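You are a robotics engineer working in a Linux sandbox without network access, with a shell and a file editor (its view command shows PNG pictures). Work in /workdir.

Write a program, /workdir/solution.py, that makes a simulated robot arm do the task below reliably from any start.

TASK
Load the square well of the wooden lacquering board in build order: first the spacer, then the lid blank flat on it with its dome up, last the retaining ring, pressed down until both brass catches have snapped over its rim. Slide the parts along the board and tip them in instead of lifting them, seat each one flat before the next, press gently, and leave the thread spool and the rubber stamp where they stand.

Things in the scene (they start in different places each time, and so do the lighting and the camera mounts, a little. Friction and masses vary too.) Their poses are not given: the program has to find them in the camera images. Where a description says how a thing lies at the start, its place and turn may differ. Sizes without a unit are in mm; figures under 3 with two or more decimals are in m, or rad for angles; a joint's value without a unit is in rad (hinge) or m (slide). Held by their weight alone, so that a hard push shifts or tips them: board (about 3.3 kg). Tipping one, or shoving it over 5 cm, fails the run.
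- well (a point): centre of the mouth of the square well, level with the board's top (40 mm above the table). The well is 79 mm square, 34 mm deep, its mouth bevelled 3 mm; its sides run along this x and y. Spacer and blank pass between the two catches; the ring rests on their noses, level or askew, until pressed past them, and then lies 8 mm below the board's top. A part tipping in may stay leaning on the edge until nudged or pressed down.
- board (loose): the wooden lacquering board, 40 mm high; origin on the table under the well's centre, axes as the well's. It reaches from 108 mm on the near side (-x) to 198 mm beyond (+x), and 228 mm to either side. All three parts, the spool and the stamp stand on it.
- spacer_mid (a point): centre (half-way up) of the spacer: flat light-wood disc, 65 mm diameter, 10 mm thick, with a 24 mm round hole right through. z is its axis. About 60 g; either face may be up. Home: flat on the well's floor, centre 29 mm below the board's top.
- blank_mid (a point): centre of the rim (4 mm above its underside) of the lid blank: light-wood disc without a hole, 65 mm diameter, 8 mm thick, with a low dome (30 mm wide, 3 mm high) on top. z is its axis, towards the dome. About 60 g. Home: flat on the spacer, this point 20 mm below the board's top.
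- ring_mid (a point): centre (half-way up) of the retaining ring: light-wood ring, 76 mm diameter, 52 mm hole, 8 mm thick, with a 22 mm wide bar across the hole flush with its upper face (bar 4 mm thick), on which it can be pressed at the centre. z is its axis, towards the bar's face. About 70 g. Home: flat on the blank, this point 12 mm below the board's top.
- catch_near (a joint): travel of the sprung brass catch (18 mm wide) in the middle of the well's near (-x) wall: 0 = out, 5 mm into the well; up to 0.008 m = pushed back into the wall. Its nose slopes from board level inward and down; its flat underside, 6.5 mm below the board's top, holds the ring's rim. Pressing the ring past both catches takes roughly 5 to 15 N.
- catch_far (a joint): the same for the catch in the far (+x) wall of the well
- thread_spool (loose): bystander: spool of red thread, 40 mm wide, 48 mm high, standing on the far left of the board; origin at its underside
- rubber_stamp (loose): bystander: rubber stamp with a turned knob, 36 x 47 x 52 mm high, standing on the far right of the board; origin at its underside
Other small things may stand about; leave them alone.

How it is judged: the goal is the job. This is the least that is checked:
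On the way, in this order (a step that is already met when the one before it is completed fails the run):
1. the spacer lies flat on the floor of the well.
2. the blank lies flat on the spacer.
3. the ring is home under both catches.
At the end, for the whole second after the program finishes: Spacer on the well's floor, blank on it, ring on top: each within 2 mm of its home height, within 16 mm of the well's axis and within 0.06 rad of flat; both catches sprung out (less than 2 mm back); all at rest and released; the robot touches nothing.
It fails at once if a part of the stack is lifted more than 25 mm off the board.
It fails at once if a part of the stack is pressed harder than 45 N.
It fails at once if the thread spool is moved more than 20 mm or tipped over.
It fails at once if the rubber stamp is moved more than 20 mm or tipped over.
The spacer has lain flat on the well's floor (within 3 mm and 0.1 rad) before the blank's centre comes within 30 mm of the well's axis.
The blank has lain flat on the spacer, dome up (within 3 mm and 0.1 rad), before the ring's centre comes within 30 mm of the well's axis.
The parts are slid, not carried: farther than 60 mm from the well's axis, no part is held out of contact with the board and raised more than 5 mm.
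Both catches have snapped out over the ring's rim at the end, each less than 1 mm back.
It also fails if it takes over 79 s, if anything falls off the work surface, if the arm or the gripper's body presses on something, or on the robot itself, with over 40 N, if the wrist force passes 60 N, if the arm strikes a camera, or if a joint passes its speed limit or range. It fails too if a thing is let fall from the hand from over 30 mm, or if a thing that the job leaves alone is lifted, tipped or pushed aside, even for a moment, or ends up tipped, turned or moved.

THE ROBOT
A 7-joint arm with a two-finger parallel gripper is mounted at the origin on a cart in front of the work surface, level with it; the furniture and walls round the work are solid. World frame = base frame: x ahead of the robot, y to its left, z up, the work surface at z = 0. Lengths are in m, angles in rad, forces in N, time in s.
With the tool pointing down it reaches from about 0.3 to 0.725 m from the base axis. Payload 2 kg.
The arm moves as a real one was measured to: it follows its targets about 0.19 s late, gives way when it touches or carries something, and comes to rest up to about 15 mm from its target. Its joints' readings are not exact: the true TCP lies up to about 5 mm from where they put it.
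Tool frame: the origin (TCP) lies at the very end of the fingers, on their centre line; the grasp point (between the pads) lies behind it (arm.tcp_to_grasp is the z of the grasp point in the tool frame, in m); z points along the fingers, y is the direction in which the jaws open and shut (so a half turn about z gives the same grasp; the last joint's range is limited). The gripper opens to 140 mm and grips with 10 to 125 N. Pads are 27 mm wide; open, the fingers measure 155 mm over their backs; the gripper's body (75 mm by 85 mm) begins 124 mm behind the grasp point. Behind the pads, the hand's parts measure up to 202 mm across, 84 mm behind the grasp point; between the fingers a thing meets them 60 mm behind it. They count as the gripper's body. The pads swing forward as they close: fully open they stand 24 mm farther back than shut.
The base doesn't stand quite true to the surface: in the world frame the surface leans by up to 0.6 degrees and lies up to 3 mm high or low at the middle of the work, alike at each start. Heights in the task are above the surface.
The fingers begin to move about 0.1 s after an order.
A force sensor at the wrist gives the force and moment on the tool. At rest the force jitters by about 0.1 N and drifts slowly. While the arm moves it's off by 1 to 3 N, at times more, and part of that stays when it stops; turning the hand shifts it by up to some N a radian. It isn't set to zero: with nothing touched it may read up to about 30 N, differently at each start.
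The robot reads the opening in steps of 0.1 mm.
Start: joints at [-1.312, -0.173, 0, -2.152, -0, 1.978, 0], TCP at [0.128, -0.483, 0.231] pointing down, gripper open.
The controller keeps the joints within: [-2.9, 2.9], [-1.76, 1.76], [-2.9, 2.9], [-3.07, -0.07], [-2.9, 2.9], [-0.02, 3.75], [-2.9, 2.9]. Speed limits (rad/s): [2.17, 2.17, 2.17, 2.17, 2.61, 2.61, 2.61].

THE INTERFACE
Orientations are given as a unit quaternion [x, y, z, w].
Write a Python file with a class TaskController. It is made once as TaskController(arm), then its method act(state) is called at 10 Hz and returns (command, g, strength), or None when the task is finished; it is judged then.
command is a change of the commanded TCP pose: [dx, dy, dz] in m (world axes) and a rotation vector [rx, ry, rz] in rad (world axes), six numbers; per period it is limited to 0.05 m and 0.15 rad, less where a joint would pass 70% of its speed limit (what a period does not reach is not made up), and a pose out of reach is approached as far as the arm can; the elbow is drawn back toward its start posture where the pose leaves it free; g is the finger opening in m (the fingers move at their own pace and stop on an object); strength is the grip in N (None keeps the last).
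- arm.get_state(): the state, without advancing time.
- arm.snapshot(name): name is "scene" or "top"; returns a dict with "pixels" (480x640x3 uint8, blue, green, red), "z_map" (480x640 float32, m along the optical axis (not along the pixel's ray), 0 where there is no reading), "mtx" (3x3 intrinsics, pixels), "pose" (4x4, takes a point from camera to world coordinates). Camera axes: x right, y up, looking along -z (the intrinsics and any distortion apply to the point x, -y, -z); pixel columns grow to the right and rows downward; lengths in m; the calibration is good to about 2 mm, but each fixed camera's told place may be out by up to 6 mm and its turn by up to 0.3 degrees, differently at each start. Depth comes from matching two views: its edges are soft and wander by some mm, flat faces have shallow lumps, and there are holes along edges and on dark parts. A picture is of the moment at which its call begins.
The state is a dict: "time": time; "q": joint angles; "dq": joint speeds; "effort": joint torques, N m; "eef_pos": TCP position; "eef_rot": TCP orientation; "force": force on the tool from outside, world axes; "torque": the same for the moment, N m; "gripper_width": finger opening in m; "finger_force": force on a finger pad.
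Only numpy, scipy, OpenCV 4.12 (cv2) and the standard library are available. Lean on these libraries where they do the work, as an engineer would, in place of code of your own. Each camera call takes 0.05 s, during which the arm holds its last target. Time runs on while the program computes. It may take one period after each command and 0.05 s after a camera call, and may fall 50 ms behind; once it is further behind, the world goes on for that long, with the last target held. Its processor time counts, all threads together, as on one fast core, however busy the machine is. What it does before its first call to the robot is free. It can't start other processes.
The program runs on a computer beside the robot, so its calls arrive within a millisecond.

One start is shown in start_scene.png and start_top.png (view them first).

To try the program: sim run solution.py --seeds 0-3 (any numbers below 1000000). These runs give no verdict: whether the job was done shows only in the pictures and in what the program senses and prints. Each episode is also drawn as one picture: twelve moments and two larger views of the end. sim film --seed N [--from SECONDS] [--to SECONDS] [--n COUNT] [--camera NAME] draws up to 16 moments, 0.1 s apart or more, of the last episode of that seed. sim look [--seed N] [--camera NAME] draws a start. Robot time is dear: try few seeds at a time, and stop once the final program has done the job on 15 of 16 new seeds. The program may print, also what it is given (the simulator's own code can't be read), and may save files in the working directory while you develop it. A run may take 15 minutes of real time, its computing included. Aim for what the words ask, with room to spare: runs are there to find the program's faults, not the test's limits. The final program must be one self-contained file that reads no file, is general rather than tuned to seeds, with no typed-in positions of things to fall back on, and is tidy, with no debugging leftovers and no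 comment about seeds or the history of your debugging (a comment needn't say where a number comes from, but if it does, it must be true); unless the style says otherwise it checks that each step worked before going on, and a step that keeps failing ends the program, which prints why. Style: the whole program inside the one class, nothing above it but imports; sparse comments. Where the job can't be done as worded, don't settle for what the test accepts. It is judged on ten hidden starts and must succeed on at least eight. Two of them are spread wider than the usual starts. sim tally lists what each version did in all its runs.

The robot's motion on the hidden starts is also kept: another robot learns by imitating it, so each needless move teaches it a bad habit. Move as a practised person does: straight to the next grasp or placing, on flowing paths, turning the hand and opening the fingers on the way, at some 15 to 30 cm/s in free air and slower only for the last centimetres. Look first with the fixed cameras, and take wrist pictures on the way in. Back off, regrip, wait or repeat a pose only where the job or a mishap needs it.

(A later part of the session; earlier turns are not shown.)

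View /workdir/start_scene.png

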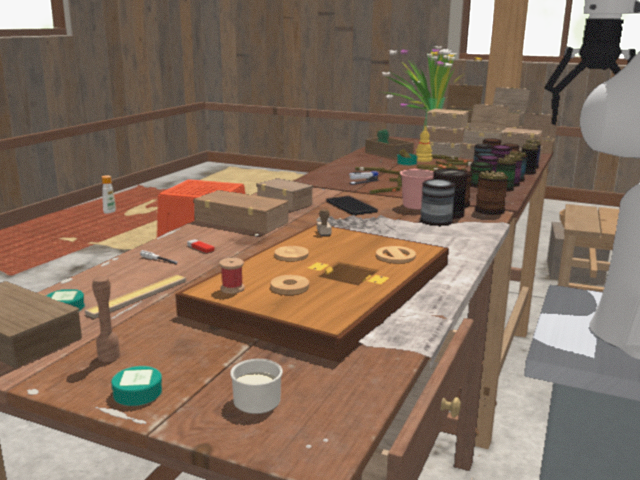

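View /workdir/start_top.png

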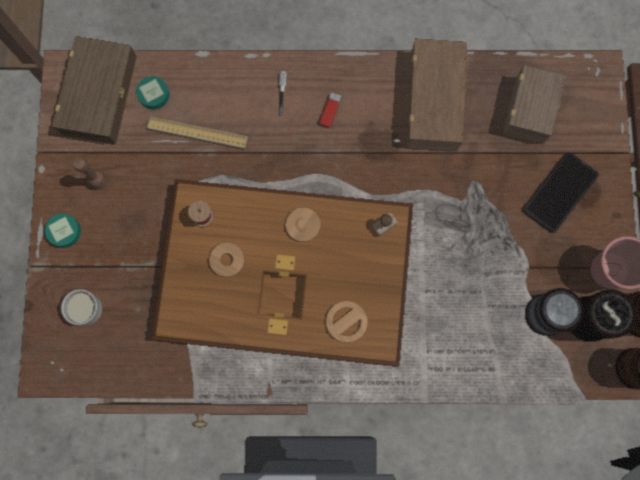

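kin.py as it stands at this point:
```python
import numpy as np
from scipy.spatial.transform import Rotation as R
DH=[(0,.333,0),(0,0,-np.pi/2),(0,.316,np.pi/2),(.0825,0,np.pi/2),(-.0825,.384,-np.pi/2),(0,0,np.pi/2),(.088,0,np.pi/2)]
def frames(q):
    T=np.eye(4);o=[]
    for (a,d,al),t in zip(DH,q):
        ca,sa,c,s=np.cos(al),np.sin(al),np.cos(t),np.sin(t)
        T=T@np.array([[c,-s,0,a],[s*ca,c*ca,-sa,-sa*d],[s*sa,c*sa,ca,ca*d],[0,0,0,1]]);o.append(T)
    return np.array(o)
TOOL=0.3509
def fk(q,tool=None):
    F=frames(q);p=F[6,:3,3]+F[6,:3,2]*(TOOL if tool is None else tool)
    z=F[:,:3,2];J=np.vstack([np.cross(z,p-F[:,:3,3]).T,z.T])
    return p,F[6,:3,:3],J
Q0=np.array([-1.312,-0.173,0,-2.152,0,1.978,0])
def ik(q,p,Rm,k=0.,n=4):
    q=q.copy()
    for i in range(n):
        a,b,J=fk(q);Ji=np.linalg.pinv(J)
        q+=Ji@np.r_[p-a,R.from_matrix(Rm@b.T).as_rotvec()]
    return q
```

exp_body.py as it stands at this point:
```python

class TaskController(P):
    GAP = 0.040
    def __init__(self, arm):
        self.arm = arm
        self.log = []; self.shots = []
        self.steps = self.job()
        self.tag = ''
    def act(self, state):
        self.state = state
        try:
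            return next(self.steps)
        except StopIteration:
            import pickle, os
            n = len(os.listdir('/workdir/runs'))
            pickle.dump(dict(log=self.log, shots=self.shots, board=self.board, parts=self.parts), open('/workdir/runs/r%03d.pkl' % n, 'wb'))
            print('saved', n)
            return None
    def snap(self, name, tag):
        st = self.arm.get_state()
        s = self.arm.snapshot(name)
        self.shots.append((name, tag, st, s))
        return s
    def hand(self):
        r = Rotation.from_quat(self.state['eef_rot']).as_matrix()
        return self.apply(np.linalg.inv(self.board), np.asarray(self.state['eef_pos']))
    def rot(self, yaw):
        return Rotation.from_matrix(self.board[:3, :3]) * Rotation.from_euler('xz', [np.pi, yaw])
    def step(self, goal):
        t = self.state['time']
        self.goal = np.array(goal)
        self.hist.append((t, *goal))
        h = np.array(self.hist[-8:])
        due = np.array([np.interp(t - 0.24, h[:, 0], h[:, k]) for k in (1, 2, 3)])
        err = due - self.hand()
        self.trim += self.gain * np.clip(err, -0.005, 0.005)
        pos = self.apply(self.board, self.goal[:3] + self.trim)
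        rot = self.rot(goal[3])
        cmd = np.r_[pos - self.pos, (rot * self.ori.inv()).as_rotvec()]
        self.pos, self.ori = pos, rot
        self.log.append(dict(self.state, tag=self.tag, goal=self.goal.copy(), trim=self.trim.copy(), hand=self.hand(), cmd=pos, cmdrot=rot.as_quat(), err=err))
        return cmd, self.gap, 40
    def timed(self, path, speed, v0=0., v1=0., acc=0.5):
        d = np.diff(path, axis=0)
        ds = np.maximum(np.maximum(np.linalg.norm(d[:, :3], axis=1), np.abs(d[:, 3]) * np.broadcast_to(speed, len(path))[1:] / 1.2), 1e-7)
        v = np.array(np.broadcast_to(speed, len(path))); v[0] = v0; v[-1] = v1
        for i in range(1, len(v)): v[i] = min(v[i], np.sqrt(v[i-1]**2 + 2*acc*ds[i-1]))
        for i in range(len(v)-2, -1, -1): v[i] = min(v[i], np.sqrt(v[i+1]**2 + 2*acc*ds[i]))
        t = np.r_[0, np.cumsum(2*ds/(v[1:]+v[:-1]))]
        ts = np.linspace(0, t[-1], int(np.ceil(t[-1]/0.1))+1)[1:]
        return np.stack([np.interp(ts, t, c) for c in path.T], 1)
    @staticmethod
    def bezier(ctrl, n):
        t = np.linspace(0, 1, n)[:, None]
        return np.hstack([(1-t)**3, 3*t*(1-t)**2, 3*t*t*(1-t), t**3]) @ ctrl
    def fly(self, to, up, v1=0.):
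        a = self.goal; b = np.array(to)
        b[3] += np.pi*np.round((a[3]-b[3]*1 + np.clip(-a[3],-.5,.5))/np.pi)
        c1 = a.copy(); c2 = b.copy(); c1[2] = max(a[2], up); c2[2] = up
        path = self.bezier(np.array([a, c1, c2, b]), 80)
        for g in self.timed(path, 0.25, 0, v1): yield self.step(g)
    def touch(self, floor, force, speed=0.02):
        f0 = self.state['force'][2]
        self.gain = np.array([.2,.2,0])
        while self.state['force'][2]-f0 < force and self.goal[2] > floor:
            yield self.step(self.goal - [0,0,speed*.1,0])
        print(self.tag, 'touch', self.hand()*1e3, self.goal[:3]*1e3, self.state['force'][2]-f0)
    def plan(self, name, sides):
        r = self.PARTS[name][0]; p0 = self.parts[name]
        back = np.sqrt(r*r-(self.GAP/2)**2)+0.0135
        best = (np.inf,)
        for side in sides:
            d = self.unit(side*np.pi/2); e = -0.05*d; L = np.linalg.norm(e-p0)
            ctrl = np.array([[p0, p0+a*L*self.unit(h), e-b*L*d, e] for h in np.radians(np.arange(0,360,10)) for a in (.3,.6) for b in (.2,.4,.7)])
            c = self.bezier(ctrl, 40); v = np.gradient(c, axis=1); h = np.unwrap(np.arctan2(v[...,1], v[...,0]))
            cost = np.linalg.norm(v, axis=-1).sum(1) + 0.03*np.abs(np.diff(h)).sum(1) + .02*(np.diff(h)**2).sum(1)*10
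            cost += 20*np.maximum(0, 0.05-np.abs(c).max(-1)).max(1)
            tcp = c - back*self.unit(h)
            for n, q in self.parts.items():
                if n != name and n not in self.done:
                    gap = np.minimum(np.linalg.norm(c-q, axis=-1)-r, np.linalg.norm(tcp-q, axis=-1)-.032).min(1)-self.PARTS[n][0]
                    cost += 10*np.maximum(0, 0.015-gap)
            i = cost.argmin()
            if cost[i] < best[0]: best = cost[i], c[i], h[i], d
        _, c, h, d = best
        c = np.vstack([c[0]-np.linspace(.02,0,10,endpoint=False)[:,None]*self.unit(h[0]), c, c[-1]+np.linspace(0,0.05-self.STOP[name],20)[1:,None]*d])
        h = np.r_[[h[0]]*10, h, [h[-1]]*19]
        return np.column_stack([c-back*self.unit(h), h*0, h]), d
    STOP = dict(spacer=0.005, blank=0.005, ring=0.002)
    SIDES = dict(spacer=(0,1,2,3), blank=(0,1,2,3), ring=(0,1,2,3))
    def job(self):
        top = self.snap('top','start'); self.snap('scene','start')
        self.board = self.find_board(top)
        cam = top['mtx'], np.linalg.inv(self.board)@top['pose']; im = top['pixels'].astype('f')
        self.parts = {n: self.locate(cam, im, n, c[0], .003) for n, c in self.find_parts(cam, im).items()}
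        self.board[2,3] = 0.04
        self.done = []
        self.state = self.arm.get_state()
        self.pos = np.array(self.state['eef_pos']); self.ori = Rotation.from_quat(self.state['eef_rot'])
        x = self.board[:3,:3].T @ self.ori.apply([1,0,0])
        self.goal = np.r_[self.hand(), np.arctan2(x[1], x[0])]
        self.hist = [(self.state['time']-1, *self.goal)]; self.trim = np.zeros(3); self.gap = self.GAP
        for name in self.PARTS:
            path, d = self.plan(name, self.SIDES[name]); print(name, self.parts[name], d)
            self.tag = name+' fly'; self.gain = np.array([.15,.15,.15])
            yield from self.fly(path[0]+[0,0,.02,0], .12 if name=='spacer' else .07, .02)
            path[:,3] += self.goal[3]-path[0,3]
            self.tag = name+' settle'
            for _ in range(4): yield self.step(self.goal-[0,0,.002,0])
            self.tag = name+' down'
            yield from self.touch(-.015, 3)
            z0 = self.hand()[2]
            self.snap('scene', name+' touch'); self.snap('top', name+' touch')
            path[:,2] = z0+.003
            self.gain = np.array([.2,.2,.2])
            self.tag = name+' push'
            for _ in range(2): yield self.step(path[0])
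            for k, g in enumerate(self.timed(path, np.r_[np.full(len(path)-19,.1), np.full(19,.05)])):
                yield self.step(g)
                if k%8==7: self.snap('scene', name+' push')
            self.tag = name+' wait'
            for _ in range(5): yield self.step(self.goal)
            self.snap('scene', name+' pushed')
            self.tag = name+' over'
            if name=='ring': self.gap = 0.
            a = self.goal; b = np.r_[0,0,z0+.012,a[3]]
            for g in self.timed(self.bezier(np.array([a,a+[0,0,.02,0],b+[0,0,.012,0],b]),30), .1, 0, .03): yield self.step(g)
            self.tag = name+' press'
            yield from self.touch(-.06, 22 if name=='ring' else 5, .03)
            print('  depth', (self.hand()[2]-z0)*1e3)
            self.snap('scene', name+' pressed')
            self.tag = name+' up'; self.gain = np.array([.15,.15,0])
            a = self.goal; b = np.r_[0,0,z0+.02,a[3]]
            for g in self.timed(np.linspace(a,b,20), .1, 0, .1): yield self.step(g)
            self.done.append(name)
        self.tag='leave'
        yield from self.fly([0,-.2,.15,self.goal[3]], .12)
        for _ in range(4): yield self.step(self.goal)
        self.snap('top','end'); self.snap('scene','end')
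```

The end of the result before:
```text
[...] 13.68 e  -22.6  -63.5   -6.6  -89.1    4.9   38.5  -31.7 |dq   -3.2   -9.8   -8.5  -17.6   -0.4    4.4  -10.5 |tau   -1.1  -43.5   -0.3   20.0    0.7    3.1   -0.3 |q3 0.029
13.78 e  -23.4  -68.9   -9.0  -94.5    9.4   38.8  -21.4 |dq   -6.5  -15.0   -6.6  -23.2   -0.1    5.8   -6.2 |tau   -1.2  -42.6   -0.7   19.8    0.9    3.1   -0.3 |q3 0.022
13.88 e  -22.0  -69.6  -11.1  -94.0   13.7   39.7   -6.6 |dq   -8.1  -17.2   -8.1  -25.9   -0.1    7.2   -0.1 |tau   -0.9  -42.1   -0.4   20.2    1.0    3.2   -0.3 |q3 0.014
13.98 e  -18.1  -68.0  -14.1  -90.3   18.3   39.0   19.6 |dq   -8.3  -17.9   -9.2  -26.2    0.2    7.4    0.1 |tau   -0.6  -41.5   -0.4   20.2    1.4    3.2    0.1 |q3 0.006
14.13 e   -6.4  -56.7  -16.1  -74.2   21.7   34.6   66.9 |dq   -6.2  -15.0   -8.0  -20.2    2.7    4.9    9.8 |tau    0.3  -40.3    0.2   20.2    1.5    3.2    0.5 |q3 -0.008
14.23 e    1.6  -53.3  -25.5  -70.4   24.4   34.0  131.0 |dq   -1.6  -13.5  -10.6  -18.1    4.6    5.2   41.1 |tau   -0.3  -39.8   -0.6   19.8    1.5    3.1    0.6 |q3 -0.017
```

```bash
cd /workdir; cat >> kin.py <<'E'
MASS=[4.970684,0.646926,3.228604,3.587895,1.225946,1.666555,0.735522,1.3]
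COM=np.array([[0.003875,0.002081,-0.04762],[-0.003141,-0.02872,0.003495],[0.027518,0.039252,-0.066502],[-0.05317,0.104419,0.027454],[-0.011953,0.041065,-0.038437],[0.060149,-0.014117,-0.010517],[0.010517,-0.004252,0.061597],[0,0,.18]])
INE=np.array([[.70337,.70661,.009117],[.007962,.02811,.025995],[.037242,.036155,.01083],[.025853,.019552,.028323],[.035549,.029474,.008627],[.001964,.004354,.005433],[.012516,.010027,.004815],[.005,.005,.002]])
def dyn(q):
    F=frames(q);z=F[:,:3,2];M=np.eye(7)*0.1;g=np.zeros(7)
    for i in range(8):
        k=min(i,6);Rm=F[k,:3,:3];c=F[k,:3,3]+Rm@COM[i]
        Jv=np.cross(z,c-F[:,:3,3]).T;Jw=z.T.copy();Jv[:,k+1:]=0;Jw[:,k+1:]=0
        M+=MASS[i]*Jv.T@Jv+Jw.T@Rm@np.diag(INE[i])@Rm.T@Jw;g+=MASS[i]*9.81*Jv[2]
    return M,g
E
cat > t3.py <<'E'
from kin import *
import pickle
from scipy.optimize import least_squares
np.set_printoptions(precision=3,suppress=True,linewidth=200)
L=pickle.load(open('runs/r000.pkl','rb'))['log'][:142]
q=np.array([l['q'] for l in L[1:]]);dq=np.array([l['dq'] for l in L[1:]]);tau=np.array([l['effort'] for l in L[1:]])
def cmds(k):
    qc=Q0.copy();o=[]
    for l in L[:-1]:
        J=fk(qc)[2];qc=qc+k*(np.eye(7)-np.linalg.pinv(J)@J)@(Q0-qc)
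        qc=ik(qc,l['cmd'],R.from_quat(l['cmdrot']).as_matrix(),n=3);o.append(qc)
    return np.array(o)
G=np.array([dyn(x)[1] for x in q])
def gm(x):
    return np.array([fk(x,t)[2][2]*9.81 for t in (0,.2)]).T
GM=np.array([gm(x) for x in q])
for k in (.02,.03,.04,.05,.06,.08):
  e=cmds(k)-q
  for tool in (.107,.3509):
    J=np.array([fk(x,tool)[2] for x in q]);A=np.einsum('nij,nik->njk',J[:,:3],J[:,:3]);B=np.einsum('nij,nik->njk',J[:,3:],J[:,3:])
    cols=[np.einsum('njk,nk->nj',X,v) for v in (e,-dq) for X in (A,B)]+[v*np.eye(7)[i] for v in (e,-dq) for i in range(7)]+[GM[...,0],GM[...,1]]+[e*0+np.eye(7)[i] for i in range(7)]
    X=np.stack(cols,-1).reshape(-1,len(cols));y=(tau-G).ravel()
    p=np.linalg.lstsq(X,y,rcond=None)[0];print(k,tool,(X@p-y).reshape(-1,7).std(0),'\n   ',p)
E
python3 t3.py
```

```text
0.02 0.107 [0.437 0.565 0.395 0.541 0.398 0.201 0.255] 
    [191.45   -8.702  29.905  -1.686  -1.253  18.741   0.136  25.822   5.568  13.414  -0.889  -0.649   6.359  -2.128   4.458  -5.157   0.914  -0.618  15.987 -15.249   0.124   4.533  -0.698  -4.294
   0.647  -0.662   0.303]
0.02 0.3509 [0.621 0.603 0.499 0.629 0.364 0.259 0.204] 
    [ 84.022  -4.577   9.216  -0.68   -1.902  33.64    0.817  26.239   3.711  12.566  -0.373  -1.005   8.839  -2.039   4.96   -4.444   0.989  -0.606  11.866 -11.258   0.011   3.964  -0.782  -3.933
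   0.51   -0.52    0.225]
0.03 0.107 [0.421 0.558 0.385 0.5   0.366 0.208 0.239] 
    [211.447  -7.503  34.055  -1.471  -1.138  17.511   0.028  24.443   6.211  14.953  -0.78   -0.714   6.142  -2.13    4.012  -4.811   1.275  -0.571  13.594 -13.041   0.196   3.676  -0.632  -3.562
   0.664  -0.501   0.281]
0.03 0.3509 [0.61  0.593 0.493 0.601 0.346 0.261 0.188] 
    [96.813 -3.186 11.545 -0.395 -1.924 33.724  0.832 24.767  4.016 14.402 -0.181 -1.012  8.914 -1.905  4.491 -4.106  1.457 -0.561  9.164 -8.697  0.057  3.319 -0.747 -3.37   0.522 -0.407  0.198]
0.04 0.107 [0.414 0.556 0.379 0.467 0.346 0.21  0.228] 
    [223.929  -6.625  36.616  -1.32   -1.025  16.78   -0.034  23.352   6.717  16.122  -0.677  -0.743   5.999  -2.119   3.681  -4.572   1.545  -0.529  11.839 -11.425   0.253   3.026  -0.591  -3.017
   0.673  -0.386   0.264]
0.04 0.3509 [0.606 0.589 0.492 0.576 0.338 0.257 0.176] 
    [105.214  -2.121  13.064  -0.183  -1.86   33.778   0.807  23.579   4.232  15.74   -0.013  -0.98    8.947  -1.795   4.126  -3.884   1.792  -0.519   7.163  -6.809   0.113   2.802  -0.712  -2.93
   0.527  -0.323   0.178]
0.05 0.107 [0.411 0.557 0.374 0.44  0.334 0.208 0.22 ] 
    [232.295  -5.955  38.293  -1.208  -0.93   16.355  -0.066  22.46    7.112  16.987  -0.582  -0.753   5.906  -2.098   3.421  -4.406   1.745  -0.49   10.566 -10.261   0.296   2.52   -0.566  -2.597
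   0.676  -0.299   0.251]
0.05 0.3509 [0.605 0.587 0.492 0.554 0.337 0.251 0.167] 
    [110.967  -1.283  14.076  -0.02   -1.764  33.876   0.766  22.608   4.375  16.735   0.126  -0.933   8.972  -1.703   3.838  -3.737   2.04   -0.481   5.689  -5.426   0.167   2.381  -0.68   -2.579
   0.528  -0.257   0.162]
0.06 0.107 [0.409 0.557 0.371 0.418 0.328 0.206 0.214] 
    [238.148  -5.422  39.43   -1.121  -0.854  16.105  -0.079  21.726   7.419  17.621  -0.496  -0.753   5.838  -2.071   3.215  -4.293   1.893  -0.457   9.647  -9.428   0.329   2.12   -0.55   -2.268
   0.675  -0.231   0.24 ]
0.06 0.3509 [0.607 0.585 0.493 0.535 0.338 0.245 0.16 ] 
    [115.071  -0.606  14.766   0.109  -1.663  34.      0.721  21.807   4.461  17.49    0.239  -0.881   8.99   -1.624   3.608  -3.637   2.23   -0.448   4.6    -4.411   0.214   2.038  -0.653  -2.295
   0.524  -0.205   0.15 ]
0.08 0.107 [0.409 0.559 0.367 0.385 0.324 0.199 0.205] 
    [245.355  -4.626  40.754  -0.992  -0.746  15.851  -0.077  20.633   7.837  18.419  -0.357  -0.739   5.73   -2.011   2.92   -4.167   2.085  -0.403   8.517  -8.421   0.376   1.542  -0.532  -1.796
   0.666  -0.136   0.224]
0.08 0.3509 [0.611 0.583 0.496 0.506 0.344 0.234 0.15 ] 
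    [120.359   0.413  15.576   0.298  -1.482  34.241   0.638  20.593   4.511  18.529   0.392  -0.781   9.     -1.497   3.277  -3.527   2.496  -0.396   3.201  -3.123   0.287   1.528  -0.613  -1.876
   0.512  -0.13    0.134]
```

```bash
cd /workdir; cat > t3.py <<'E'
from kin import *
import pickle
from scipy.optimize import least_squares
np.set_printoptions(precision=3,suppress=True,linewidth=200)
L=pickle.load(open('runs/r000.pkl','rb'))['log'][:142]
q=np.array([l['q'] for l in L[1:]]);dq=np.array([l['dq'] for l in L[1:]]);tau=np.array([l['effort'] for l in L[1:]])
qc=np.array([ik(b['q'],a['cmd'],R.from_quat(a['cmdrot']).as_matrix()) for a,b in zip(L,L[1:])])
n=np.array([np.linalg.svd(fk(x)[2])[2][-1] for x in qc]);n*=np.sign(n[:,2:3])
G=np.array([dyn(x)[1] for x in q])
GM=np.array([np.array([fk(x,t)[2][2]*9.81 for t in (0,.2)]).T for x in q])
e=qc-q
for tool in (.107,.3509):
    J=np.array([fk(x,tool)[2] for x in q]);A=np.einsum('nij,nik->njk',J[:,:3],J[:,:3]);B=np.einsum('nij,nik->njk',J[:,3:],J[:,3:])
    def res(p,full=False):
        Kp=p[0]*A+p[1]*B+np.diag(p[4:11]);Kd=p[2]*A+p[3]*B+np.diag(p[11:18])
        r=tau-G-GM@p[18:20]-np.einsum('njk,nk->nj',Kp,e)+np.einsum('njk,nk->nj',Kd,dq)-p[20:27]
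        v=np.einsum('njk,nk->nj',Kp,n);al=(r*v).sum(1)/(v*v).sum(1)
        r=r-al[:,None]*v
        return (r,al) if full else r.ravel()
    p0=np.r_[750,15,37,2,40,30,50,25,35,25,10,4,6,5,5,3,2,1,0,0,np.zeros(7)]
    f=least_squares(res,p0,x_scale='jac',loss='soft_l1',f_scale=.1);r,al=res(f.x,1);print(tool,r.std(0),'\n',f.x)
    qq=qc+al[:,None]*n
    print(np.c_[qq[:,2],q[:,2],((qq-Q0)*n).sum(1)][::4].T)
E
python3 t3.py
```

```text
0.107 [0.357 0.442 0.014 0.308 0.118 0.091 0.127] 
 [338.252   7.306  51.414   1.397 -16.903  18.79  400.883  18.428  26.936  21.372   0.708  -1.984   5.291  16.194   4.347   2.854   2.722  -0.032   4.271  -4.65    0.719  -0.486  -2.022  -0.107
   0.3     0.124   0.092]
[[ 0.005  0.042  0.153  0.255  0.338  0.369  0.325  0.278  0.239  0.209  0.201  0.2    0.2    0.199  0.193  0.167  0.152  0.16   0.153  0.133  0.116  0.1    0.087  0.079  0.072  0.071  0.103  0.099
   0.082  0.07   0.061  0.054  0.04   0.007 -0.043 -0.178]
 [ 0.001  0.032  0.138  0.242  0.327  0.363  0.327  0.279  0.239  0.21   0.196  0.196  0.196  0.196  0.191  0.167  0.149  0.152  0.152  0.132  0.114  0.098  0.084  0.076  0.069  0.066  0.096  0.096
   0.079  0.067  0.058  0.051  0.038  0.006 -0.042 -0.141]
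 [ 0.003 -0.047 -0.071 -0.092 -0.053  0.096  0.077  0.02  -0.024 -0.111 -0.226 -0.34  -0.409 -0.433 -0.452 -0.481 -0.572 -0.607 -0.591 -0.568 -0.535 -0.498 -0.486 -0.632 -0.738 -0.739 -0.392 -0.194
  -0.183 -0.174 -0.162 -0.194 -0.274 -0.375 -0.408 -0.521]]
0.3509 [0.405 0.543 0.    0.499 0.159 0.145 0.12 ] 
 [    118.38        5.917      15.952       1.164      42.426      46.468 3281290.51       21.25       27.502      17.871       2.674       7.161      10.117  756050.074       4.327       4.851
       2.709       0.312       4.159      -4.562       0.464      -0.424   14426.13       -0.23        0.166       0.129       0.085]
[[-0.003  0.069  0.199  0.293  0.363  0.359  0.29   0.249  0.217  0.191  0.192  0.192  0.191  0.191  0.18   0.147  0.145  0.154  0.14   0.116  0.1    0.086  0.075  0.067  0.061  0.063  0.102  0.084
   0.068  0.057  0.049  0.045  0.014 -0.02  -0.076 -0.371]
 [ 0.001  0.032  0.138  0.242  0.327  0.363  0.327  0.279  0.239  0.21   0.196  0.196  0.196  0.196  0.191  0.167  0.149  0.152  0.152  0.132  0.114  0.098  0.084  0.076  0.069  0.066  0.096  0.096
   0.079  0.067  0.058  0.051  0.038  0.006 -0.042 -0.141]
 [-0.009 -0.006 -0.002 -0.036 -0.018  0.082  0.027 -0.022 -0.056 -0.137 -0.239 -0.352 -0.421 -0.444 -0.471 -0.509 -0.582 -0.614 -0.611 -0.593 -0.558 -0.519 -0.503 -0.648 -0.753 -0.751 -0.394 -0.216
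  -0.205 -0.194 -0.18  -0.208 -0.314 -0.414 -0.455 -0.803]]
```

```bash
cd /workdir; cat > t3.py <<'E'
from kin import *
import pickle
from scipy.optimize import least_squares
np.set_printoptions(precision=3,suppress=True,linewidth=200)
L=pickle.load(open('runs/r000.pkl','rb'))['log'][:142]
q=np.array([l['q'] for l in L[1:]]);dq=np.array([l['dq'] for l in L[1:]]);tau=np.array([l['effort'] for l in L[1:]])
t=np.array([l['time'] for l in L])
def cmds(k):
    qc=Q0.copy();o=[]
    for l in L[:-1]:
        J=fk(qc)[2];qc=qc+k*(np.eye(7)-np.linalg.pinv(J)@J)@(Q0-qc)
        qc=ik(qc,l['cmd'],R.from_quat(l['cmdrot']).as_matrix(),n=3);o.append(qc)
    return np.array(o)
# command i re-solved next to the measured posture
def lagged(m):
    return np.array([ik(L[i+1]['q'],L[max(i-m,0)]['cmd'],R.from_quat(L[max(i-m,0)]['cmdrot']).as_matrix()) for i in range(len(q))])
Q=np.array([lagged(m) for m in range(4)])
n=np.array([np.linalg.svd(fk(x)[2])[2][-1] for x in q]);n*=np.sign(n[:,2:3])
G=np.array([dyn(x)[1] for x in q])
def gm(x):
    F=frames(x);z=F[:,:3,2];o=[]
    for k in (1,2,3,4,5,6):
        for a in range(3):
            v=np.cross(z,F[k,:3,a])[:,2]*9.81;v[k+1:]=0;o.append(v)
    return np.array(o).T
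GM=np.array([gm(x) for x in q])
ok=np.convolve(np.abs(np.diff(t)-.1)>.01,[1,1])[:len(q)]==0
for tool in (.107,.3509):
    J=np.array([fk(x,tool)[2] for x in q]);A=np.einsum('nij,nik->njk',J[:,:3],J[:,:3]);B=np.einsum('nij,nik->njk',J[:,3:],J[:,3:])
    p0=np.r_[400,15,37,2,40,30,50,25,35,25,10,4,6,5,5,3,2,1,0.3,0,0,np.zeros(18)]
    def res(p,full=False):
        Kp=p[0]*A+p[1]*B+np.diag(p[4:11]);Kd=p[2]*A+p[3]*B+np.diag(p[11:18])
        e=np.einsum('m,mnj->nj',np.r_[1-p[18:21].sum(),p[18:21]],Q)-q
        r=tau-G-GM@p[21:]-np.einsum('njk,nk->nj',Kp,e)+np.einsum('njk,nk->nj',Kd,dq)
        v=np.einsum('njk,nk->nj',Kp,n);al=(r*v).sum(1)/(v*v).sum(1)
        r=r-al[:,None]*v
        return (r[ok],al) if full else np.r_[r[ok].ravel(),.2*(p[:18]/p0[:18]-1),.01*p[21:]]
    f=least_squares(res,p0,x_scale='jac',loss='soft_l1',f_scale=.1);r,al=res(f.x,1);print(tool,r.std(0),'\n',f.x[:4],f.x[4:11],f.x[11:18],f.x[18:21],'\n',f.x[21:])
E
python3 t3.py
```

```text
0.107 [0.082 0.158 0.089 0.11  0.076 0.053 0.12 ] 
 [395.564  12.868  33.551   1.621] [54.947 30.723 48.9   25.713 34.825 24.679  7.276] [6.493 7.39  6.774 5.493 4.693 1.809 0.839] [ 0.668 -0.038  0.039] 
 [ 0.845  0.056 -0.    -0.828  0.061 -0.056  0.135 -0.062 -0.061 -0.066  0.006 -0.061 -0.028  0.1   -0.006 -0.003 -0.003 -0.1  ]
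0.3509 [0.14  0.356 0.15  0.439 0.099 0.172 0.131] 
 [146.564  15.681   9.397   1.733] [177.138  58.457 159.957  26.081  29.926  25.225   4.802] [15.5    9.349 15.35   5.066  3.306  2.391  0.572] [ 0.612 -0.093  0.125] 
 [ 0.533  0.058  0.    -0.496  0.08  -0.058  0.232 -0.093 -0.08  -0.192  0.005 -0.093 -0.016 -0.668 -0.005 -0.017  0.018  0.668]
```

```bash
cd /workdir; cat > fit.py <<'E'
from kin import *
import pickle,sys
from scipy.optimize import least_squares
np.set_printoptions(precision=3,suppress=True,linewidth=200)
DT=.01
def prep(L):
    t=np.array([l['time'] for l in L]);q=np.array([l['q'] for l in L])
    def cmds(k):
        qc=Q0.copy();o=[]
        for l in L:
            J=fk(qc)[2];qc=qc+k*(np.eye(7)-np.linalg.pinv(J)@J)@(Q0-qc)
            qc=ik(qc,l['cmd'],R.from_quat(l['cmdrot']).as_matrix(),n=3);o.append(qc)
        return np.array(o)
    J=np.array([fk(x,.107)[2] for x in q])
    return dict(t=t,q=q,dq=np.array([l['dq'] for l in L]),C=[cmds(k) for k in (.03,.06)],M=np.array([dyn(x)[0] for x in q]),A=np.einsum('nij,nik->njk',J[:,:3],J[:,:3]),B=np.einsum('nij,nik->njk',J[:,3:],J[:,3:]),
      Jt=np.array([fk(x)[2] for x in q]),F=np.array([np.r_[l['force'],l['torque']] for l in L]),free=np.array([l.get('free',True) for l in L]))
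names=dict(kx=slice(0,4),kq=slice(4,11),kd=slice(11,18),fp=slice(18,25),fm=slice(25,32),lag=slice(32,35),k=35,arm=36)
p0=np.r_[400,15,37,2,40,30,50,25,35,25,10,4,6,5,5,3,2,1,[.9,.9,.8,1,.8,.6,.2],[.9,.9,.8,1,.8,.6,.2],.03,.03,.09,.045,.1]
def sim(P,D):
    n=len(P);t=D['t'];q=np.tile(D['q'][0],(n,1));v=q*0;f=q*0;flt=q.copy();out=[q.copy()]
    w=(P[:,35]-.03)/.03;C=D['C'][0][None]*(1-w)[:,None,None]+D['C'][1][None]*w[:,None,None]
    dC=np.diff(np.concatenate([q[:,None],C],1),axis=1);I=np.eye(7);q0=q.copy();base=q.copy()
    for i in range(len(t)-1):
        Kp=P[:,0,None,None]*D['A'][i]+P[:,1,None,None]*D['B'][i]+P[:,4:11,None]*I
        Kd=P[:,2,None,None]*D['A'][i]+P[:,3,None,None]*D['B'][i]+P[:,11:18,None]*I
        M=D['M'][i]+(P[:,36,None,None]-.1)*I
        m=int(round((t[i+1]-t[i])/DT));h=(t[i+1]-t[i])/m
        H=M+h*Kd;Hi=np.linalg.inv(H);lo=max(0,i-2);base=C[:,lo-1] if lo else q0
        for s in range(m):
            tt=t[i]+(s+.5)*h
            a=np.clip((tt-t[lo:i+1][None]-P[:,32,None])/P[:,34,None],0,1)
            flt+=(base+np.einsum('nk,nkj->nj',a,dC[:,lo:i+1])-flt)*(1-np.exp(-h/P[:,33,None]))
            v=np.einsum('njk,nk->nj',Hi,np.einsum('njk,nk->nj',M,v)+h*(np.einsum('njk,nk->nj',Kp,flt-q)-f))
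            for it in range(2):
              for j in range(7):
                nf=np.clip(f[:,j]+v[:,j]/(h*Hi[:,j,j]),-P[:,25+j],P[:,18+j]);v-=Hi[:,:,j]*(h*(nf-f[:,j]))[:,None];f[:,j]=nf
            q=q+h*v
        out.append(q)
    return np.stack(out,1)
def resid(P,Ds):
    o=[]
    for D in Ds:
        e=sim(P,D)-D['q'];x=np.einsum('tij,ntj->nti',D['Jt'][:,:3],e)
        o.append(np.concatenate([e*[30,200,30,200,100,200,50],x*1000],-1)[:,D['free']])
    return np.concatenate(o,1)
if __name__=='__main__':
    Ds=[]
    for a in sys.argv[1:]:
        r,n=a.split(':');L=pickle.load(open('runs/r%03d.pkl'%int(r),'rb'))['log'][:int(n)]
        Ds.append(prep(L))
    def full(P): return np.c_[resid(P,Ds).reshape(len(P),-1),(P/p0-1)*np.r_[[20]*2,[3]*2,[20]*7,[3]*7,[1]*19]]
    def jac(p):
        d=p0*.01;r=full(np.vstack([p,p+np.diag(d)]));return ((r[1:]-r[0])/d[:,None]).T
    lb=p0*.02;lb[18:32]=-.5
    f=least_squares(lambda p:full(p[None])[0],p0,jac,bounds=(lb,p0*6),x_scale=p0,loss='soft_l1',max_nfev=25)
    for k,s in names.items():print(k,f.x[s])
    r=resid(f.x[None],Ds)[0];print(r.std(0));print(r[::4,7:].T.round(1));np.save('model.npy',f.x)
E
time python3 fit.py 0:142
```

```text
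kx [389.485  14.541  45.965   4.359]
kq [ 1.668 28.305  1.    32.486 28.252 25.488  9.05 ]
kd [7.201 8.265 2.671 6.355 9.634 0.953 0.859]
fp [-0.499  0.808  1.605  0.685  0.237  0.789  0.277]
fm [ 0.467  1.39  -0.124  1.187  1.635  1.455 -0.131]
lag [0.023 0.021 0.131]
k 0.12492693173430014
arm 0.0020000175826176184
[1.958 1.627 2.091 0.586 3.313 0.774 1.06  2.428 2.577 4.124]
[[  0.    1.6  -3.   -0.4   0.1  -0.6  -1.   -0.1   0.2  -1.2  -1.   -3.   -1.2   0.1  -0.1   0.5   0.8   0.8   2.4   0.8  -1.3  -3.   -5.1  -1.6   1.8   2.7  -1.9  -5.6  -0.4   2.1   3.8   5.3
    5.7   2.5   0.9   0.9]
 [  0.    0.7  -1.5  -0.5   0.1   0.6   0.9   2.3   1.8  -0.2   8.2   3.2   1.5  -0.   -0.8   1.3   2.2  -1.4   0.3   3.4   2.8   0.9  -1.   -2.   -0.6   2.3   1.4  -1.   -4.   -6.7  -4.4  -1.9
   -1.6  -3.8  -2.9   1.3]
 [  0.   -0.3   0.    1.    2.   -0.1   1.    1.3   1.2  -2.   -4.6  -3.2  -0.9   0.    0.2   0.2   0.6  -0.    0.6   0.6  -1.1  -2.9  -8.5 -10.    0.3   0.9  -4.9 -13.5  -1.6   2.9   6.4   5.
    5.3   5.4   3.4   2. ]]

real	0m11.261s
user	0m18.638s
sys	0m0.077s
```

```bash
cd /workdir; cat > idrun.py <<'E'
import numpy as np, pickle, os
from scipy.spatial.transform import Rotation as R
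class TaskController:
    def __init__(s, arm):
        s.arm=arm; s.log=[]; s.g=s.job()
    def act(s,st):
        s.st=st
        try: return next(s.g)
        except StopIteration:
            pickle.dump(dict(log=s.log),open('/workdir/runs/r%03d.pkl'%len(os.listdir('/workdir/runs')),'wb'))
    def job(s):
        rng=np.random.default_rng(1)
        p=np.array(s.st['eef_pos']);o=R.from_quat(s.st['eef_rot']);x=o.apply([1,0,0]);a=np.r_[p,np.arctan2(x[1],x[0])]
        W=[([.45,-.2,.17,-1.3],2.5)]
        for k in range(22):
            b=np.array(W[-1][0])
            if k%4==3: n=np.r_[rng.uniform([.38,-.22,.13],[.68,.25,.18]),rng.uniform(-1.6,1.6)];T=max(1.5,np.linalg.norm(n[:3]-b[:3])/.17,abs(n[3]-b[3])/.9)
            elif k%4==1: n=b.copy();n[2]=.13 if b[2]>.155 else .19;T=rng.uniform(.7,1.6)
            else:
                h=rng.uniform(0,6.28);n=b+[.07*np.cos(h),.07*np.sin(h),0,rng.uniform(-.4,.4)];n[0]=np.clip(n[0],.36,.7);T=rng.uniform(.8,1.8)
            W.append((n,T))
        for b,T in W:
            b=np.array(b);n=int(T*10)
            for u in list(np.arange(1,n+1)/n)+[1]*int(rng.choice([0,2,5])):
                g=a+(b-a)*(3*u*u-2*u**3);r=R.from_euler('xz',[np.pi,g[3]])
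                s.log.append(dict(s.st,cmd=g[:3],cmdrot=r.as_quat()))
                c=np.r_[g[:3]-p,(r*o.inv()).as_rotvec()];p=g[:3];o=r
                yield c,.04,40
            a=b
E
sim run idrun.py --seeds 1; sed -i 's/for k in (.03,.06)/for k in (.04,.12)/; s/w=(P\[:,35\]-.03)\/.03/w=(P[:,35]-.04)\/.08/' fit.py; time python3 fit.py 1:999
```

```text
seed 1: ran (40.9 s)
  peaks (forces smoothed over 0.04 s; joint_speed as a share of its limit): {'wrist_N': 1.2, 'joint_speed': 0.61}
seed 1 drawn, picture: /workdir/pics/film_10_1.png
1 run
kx [871.828  19.538  24.42    1.621]
kq [  0.889   0.6     1.028 114.696   0.7    43.798   0.2  ]
kd [10.446  0.692 18.105 14.674 15.841  1.996  0.079]
fp [ 0.471  4.749  4.617  0.004 -0.006  0.54  -0.183]
fm [ 0.453  5.4    0.359  1.529 -0.011  3.055  0.146]
lag [0.052 0.063 0.153]
k 0.26999999996953933
arm 0.016746602265123343
[ 1.976  5.775  1.963  1.674  2.326  1.56   0.996  4.966  3.896 14.627]
[[  0.   -0.6   0.3  -0.9  -0.1   0.3  -1.4  -0.8   0.1   0.5   0.9   2.1   1.    0.3   0.1   0.6   4.7   7.    7.4   8.4   4.5   1.8   1.6   1.8   2.1  -0.2   4.1   3.7   3.3  12.7  10.8  10.7
    9.2   4.5   3.9   3.7   6.2   1.    3.4   2.4  -0.9   3.5   3.9   4.3   4.2   4.    4.9   4.4   4.2   4.7   4.4   4.4   5.7   2.7   0.8  -4.9  -4.   -1.6  -1.1  -2.6  -3.1  -3.7  -2.9   0.3
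   -1.4 -10.6  -5.8  -6.3  -6.2  -6.8  -6.5  -6.4  -3.8  -5.   -4.   -3.6  -8.3 -11.1 -11.  -11.   -7.6  -5.   -1.9  -0.7  -0.2  -4.9  -7.1  -3.3  -0.7  -1.4  -0.6  -1.8  -1.7  -1.7  -0.7  -0.2
   -2.9 -10.2 -10.5]
 [  0.    0.5  -1.7  -1.6  -1.5   1.4  -0.   -1.1   3.    0.1  -1.3  -1.3  -1.4  -1.5  -2.1  -1.9   0.9   3.6   3.2  -5.   -8.9  -6.1  -2.8  -2.3  -2.4   0.6   4.5   6.8   6.3   3.    2.5   1.7
    1.5   6.3   9.6   9.7   8.4   5.1  -0.4  -2.2   2.5   4.2   4.4   2.9   2.5   2.5   1.9   1.6   1.8   5.4   4.7   4.5  -0.3  -3.9  -0.9   6.1  -1.7  -6.   -3.5  -2.4  -0.3   0.3   0.7   1.9
   -0.3 -11.5  -2.4  -2.5  -3.   -0.9   0.2   0.6  -0.4   0.1  -1.7  -1.8  -4.1  -5.7  -5.5  -5.3  -0.4   0.7   0.3  -0.7  -1.4  -6.8  -3.6  -2.3  -1.9  -2.2  -2.6   0.9  -0.8  -4.   -5.   -5.3
   -6.5  -7.6  -7.6]
 [  0.   -0.7  -9.7  -6.1  -5.9   5.2   8.5   7.5  -7.4  -1.1  -2.8  -2.    2.4   5.8   5.8   4.1   0.1   2.6   1.9   6.4  21.6  14.1  14.7  14.7  15.1  12.4  10.2  10.1   6.2  11.5   9.4   9.6
    7.9  12.6   6.4   4.3  12.2  27.5  21.5  26.1  17.    7.9   9.4   7.5   7.4   7.1   8.8  12.3  12.2  11.6  11.4  11.4  19.9  17.3  -8.2 -28.5 -15.  -10.   -9.  -10.1 -12.3 -14.1 -15.2 -21.7
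  -24.5 -21.4 -28.2 -24.8 -25.4 -24.6 -24.2 -24.1 -19.6 -14.5 -14.8 -13.6 -16.  -15.9 -15.  -15.  -14.9 -16.1 -11.7  -7.2  -7.1 -20.9 -20.4 -27.3 -28.  -27.7 -25.5 -18.2 -19.6 -13.   -9.4  -8.6
   -9.7  -9.9  -9.5]]

real	0m28.663s
user	0m35.930s
sys	0m0.064s
```

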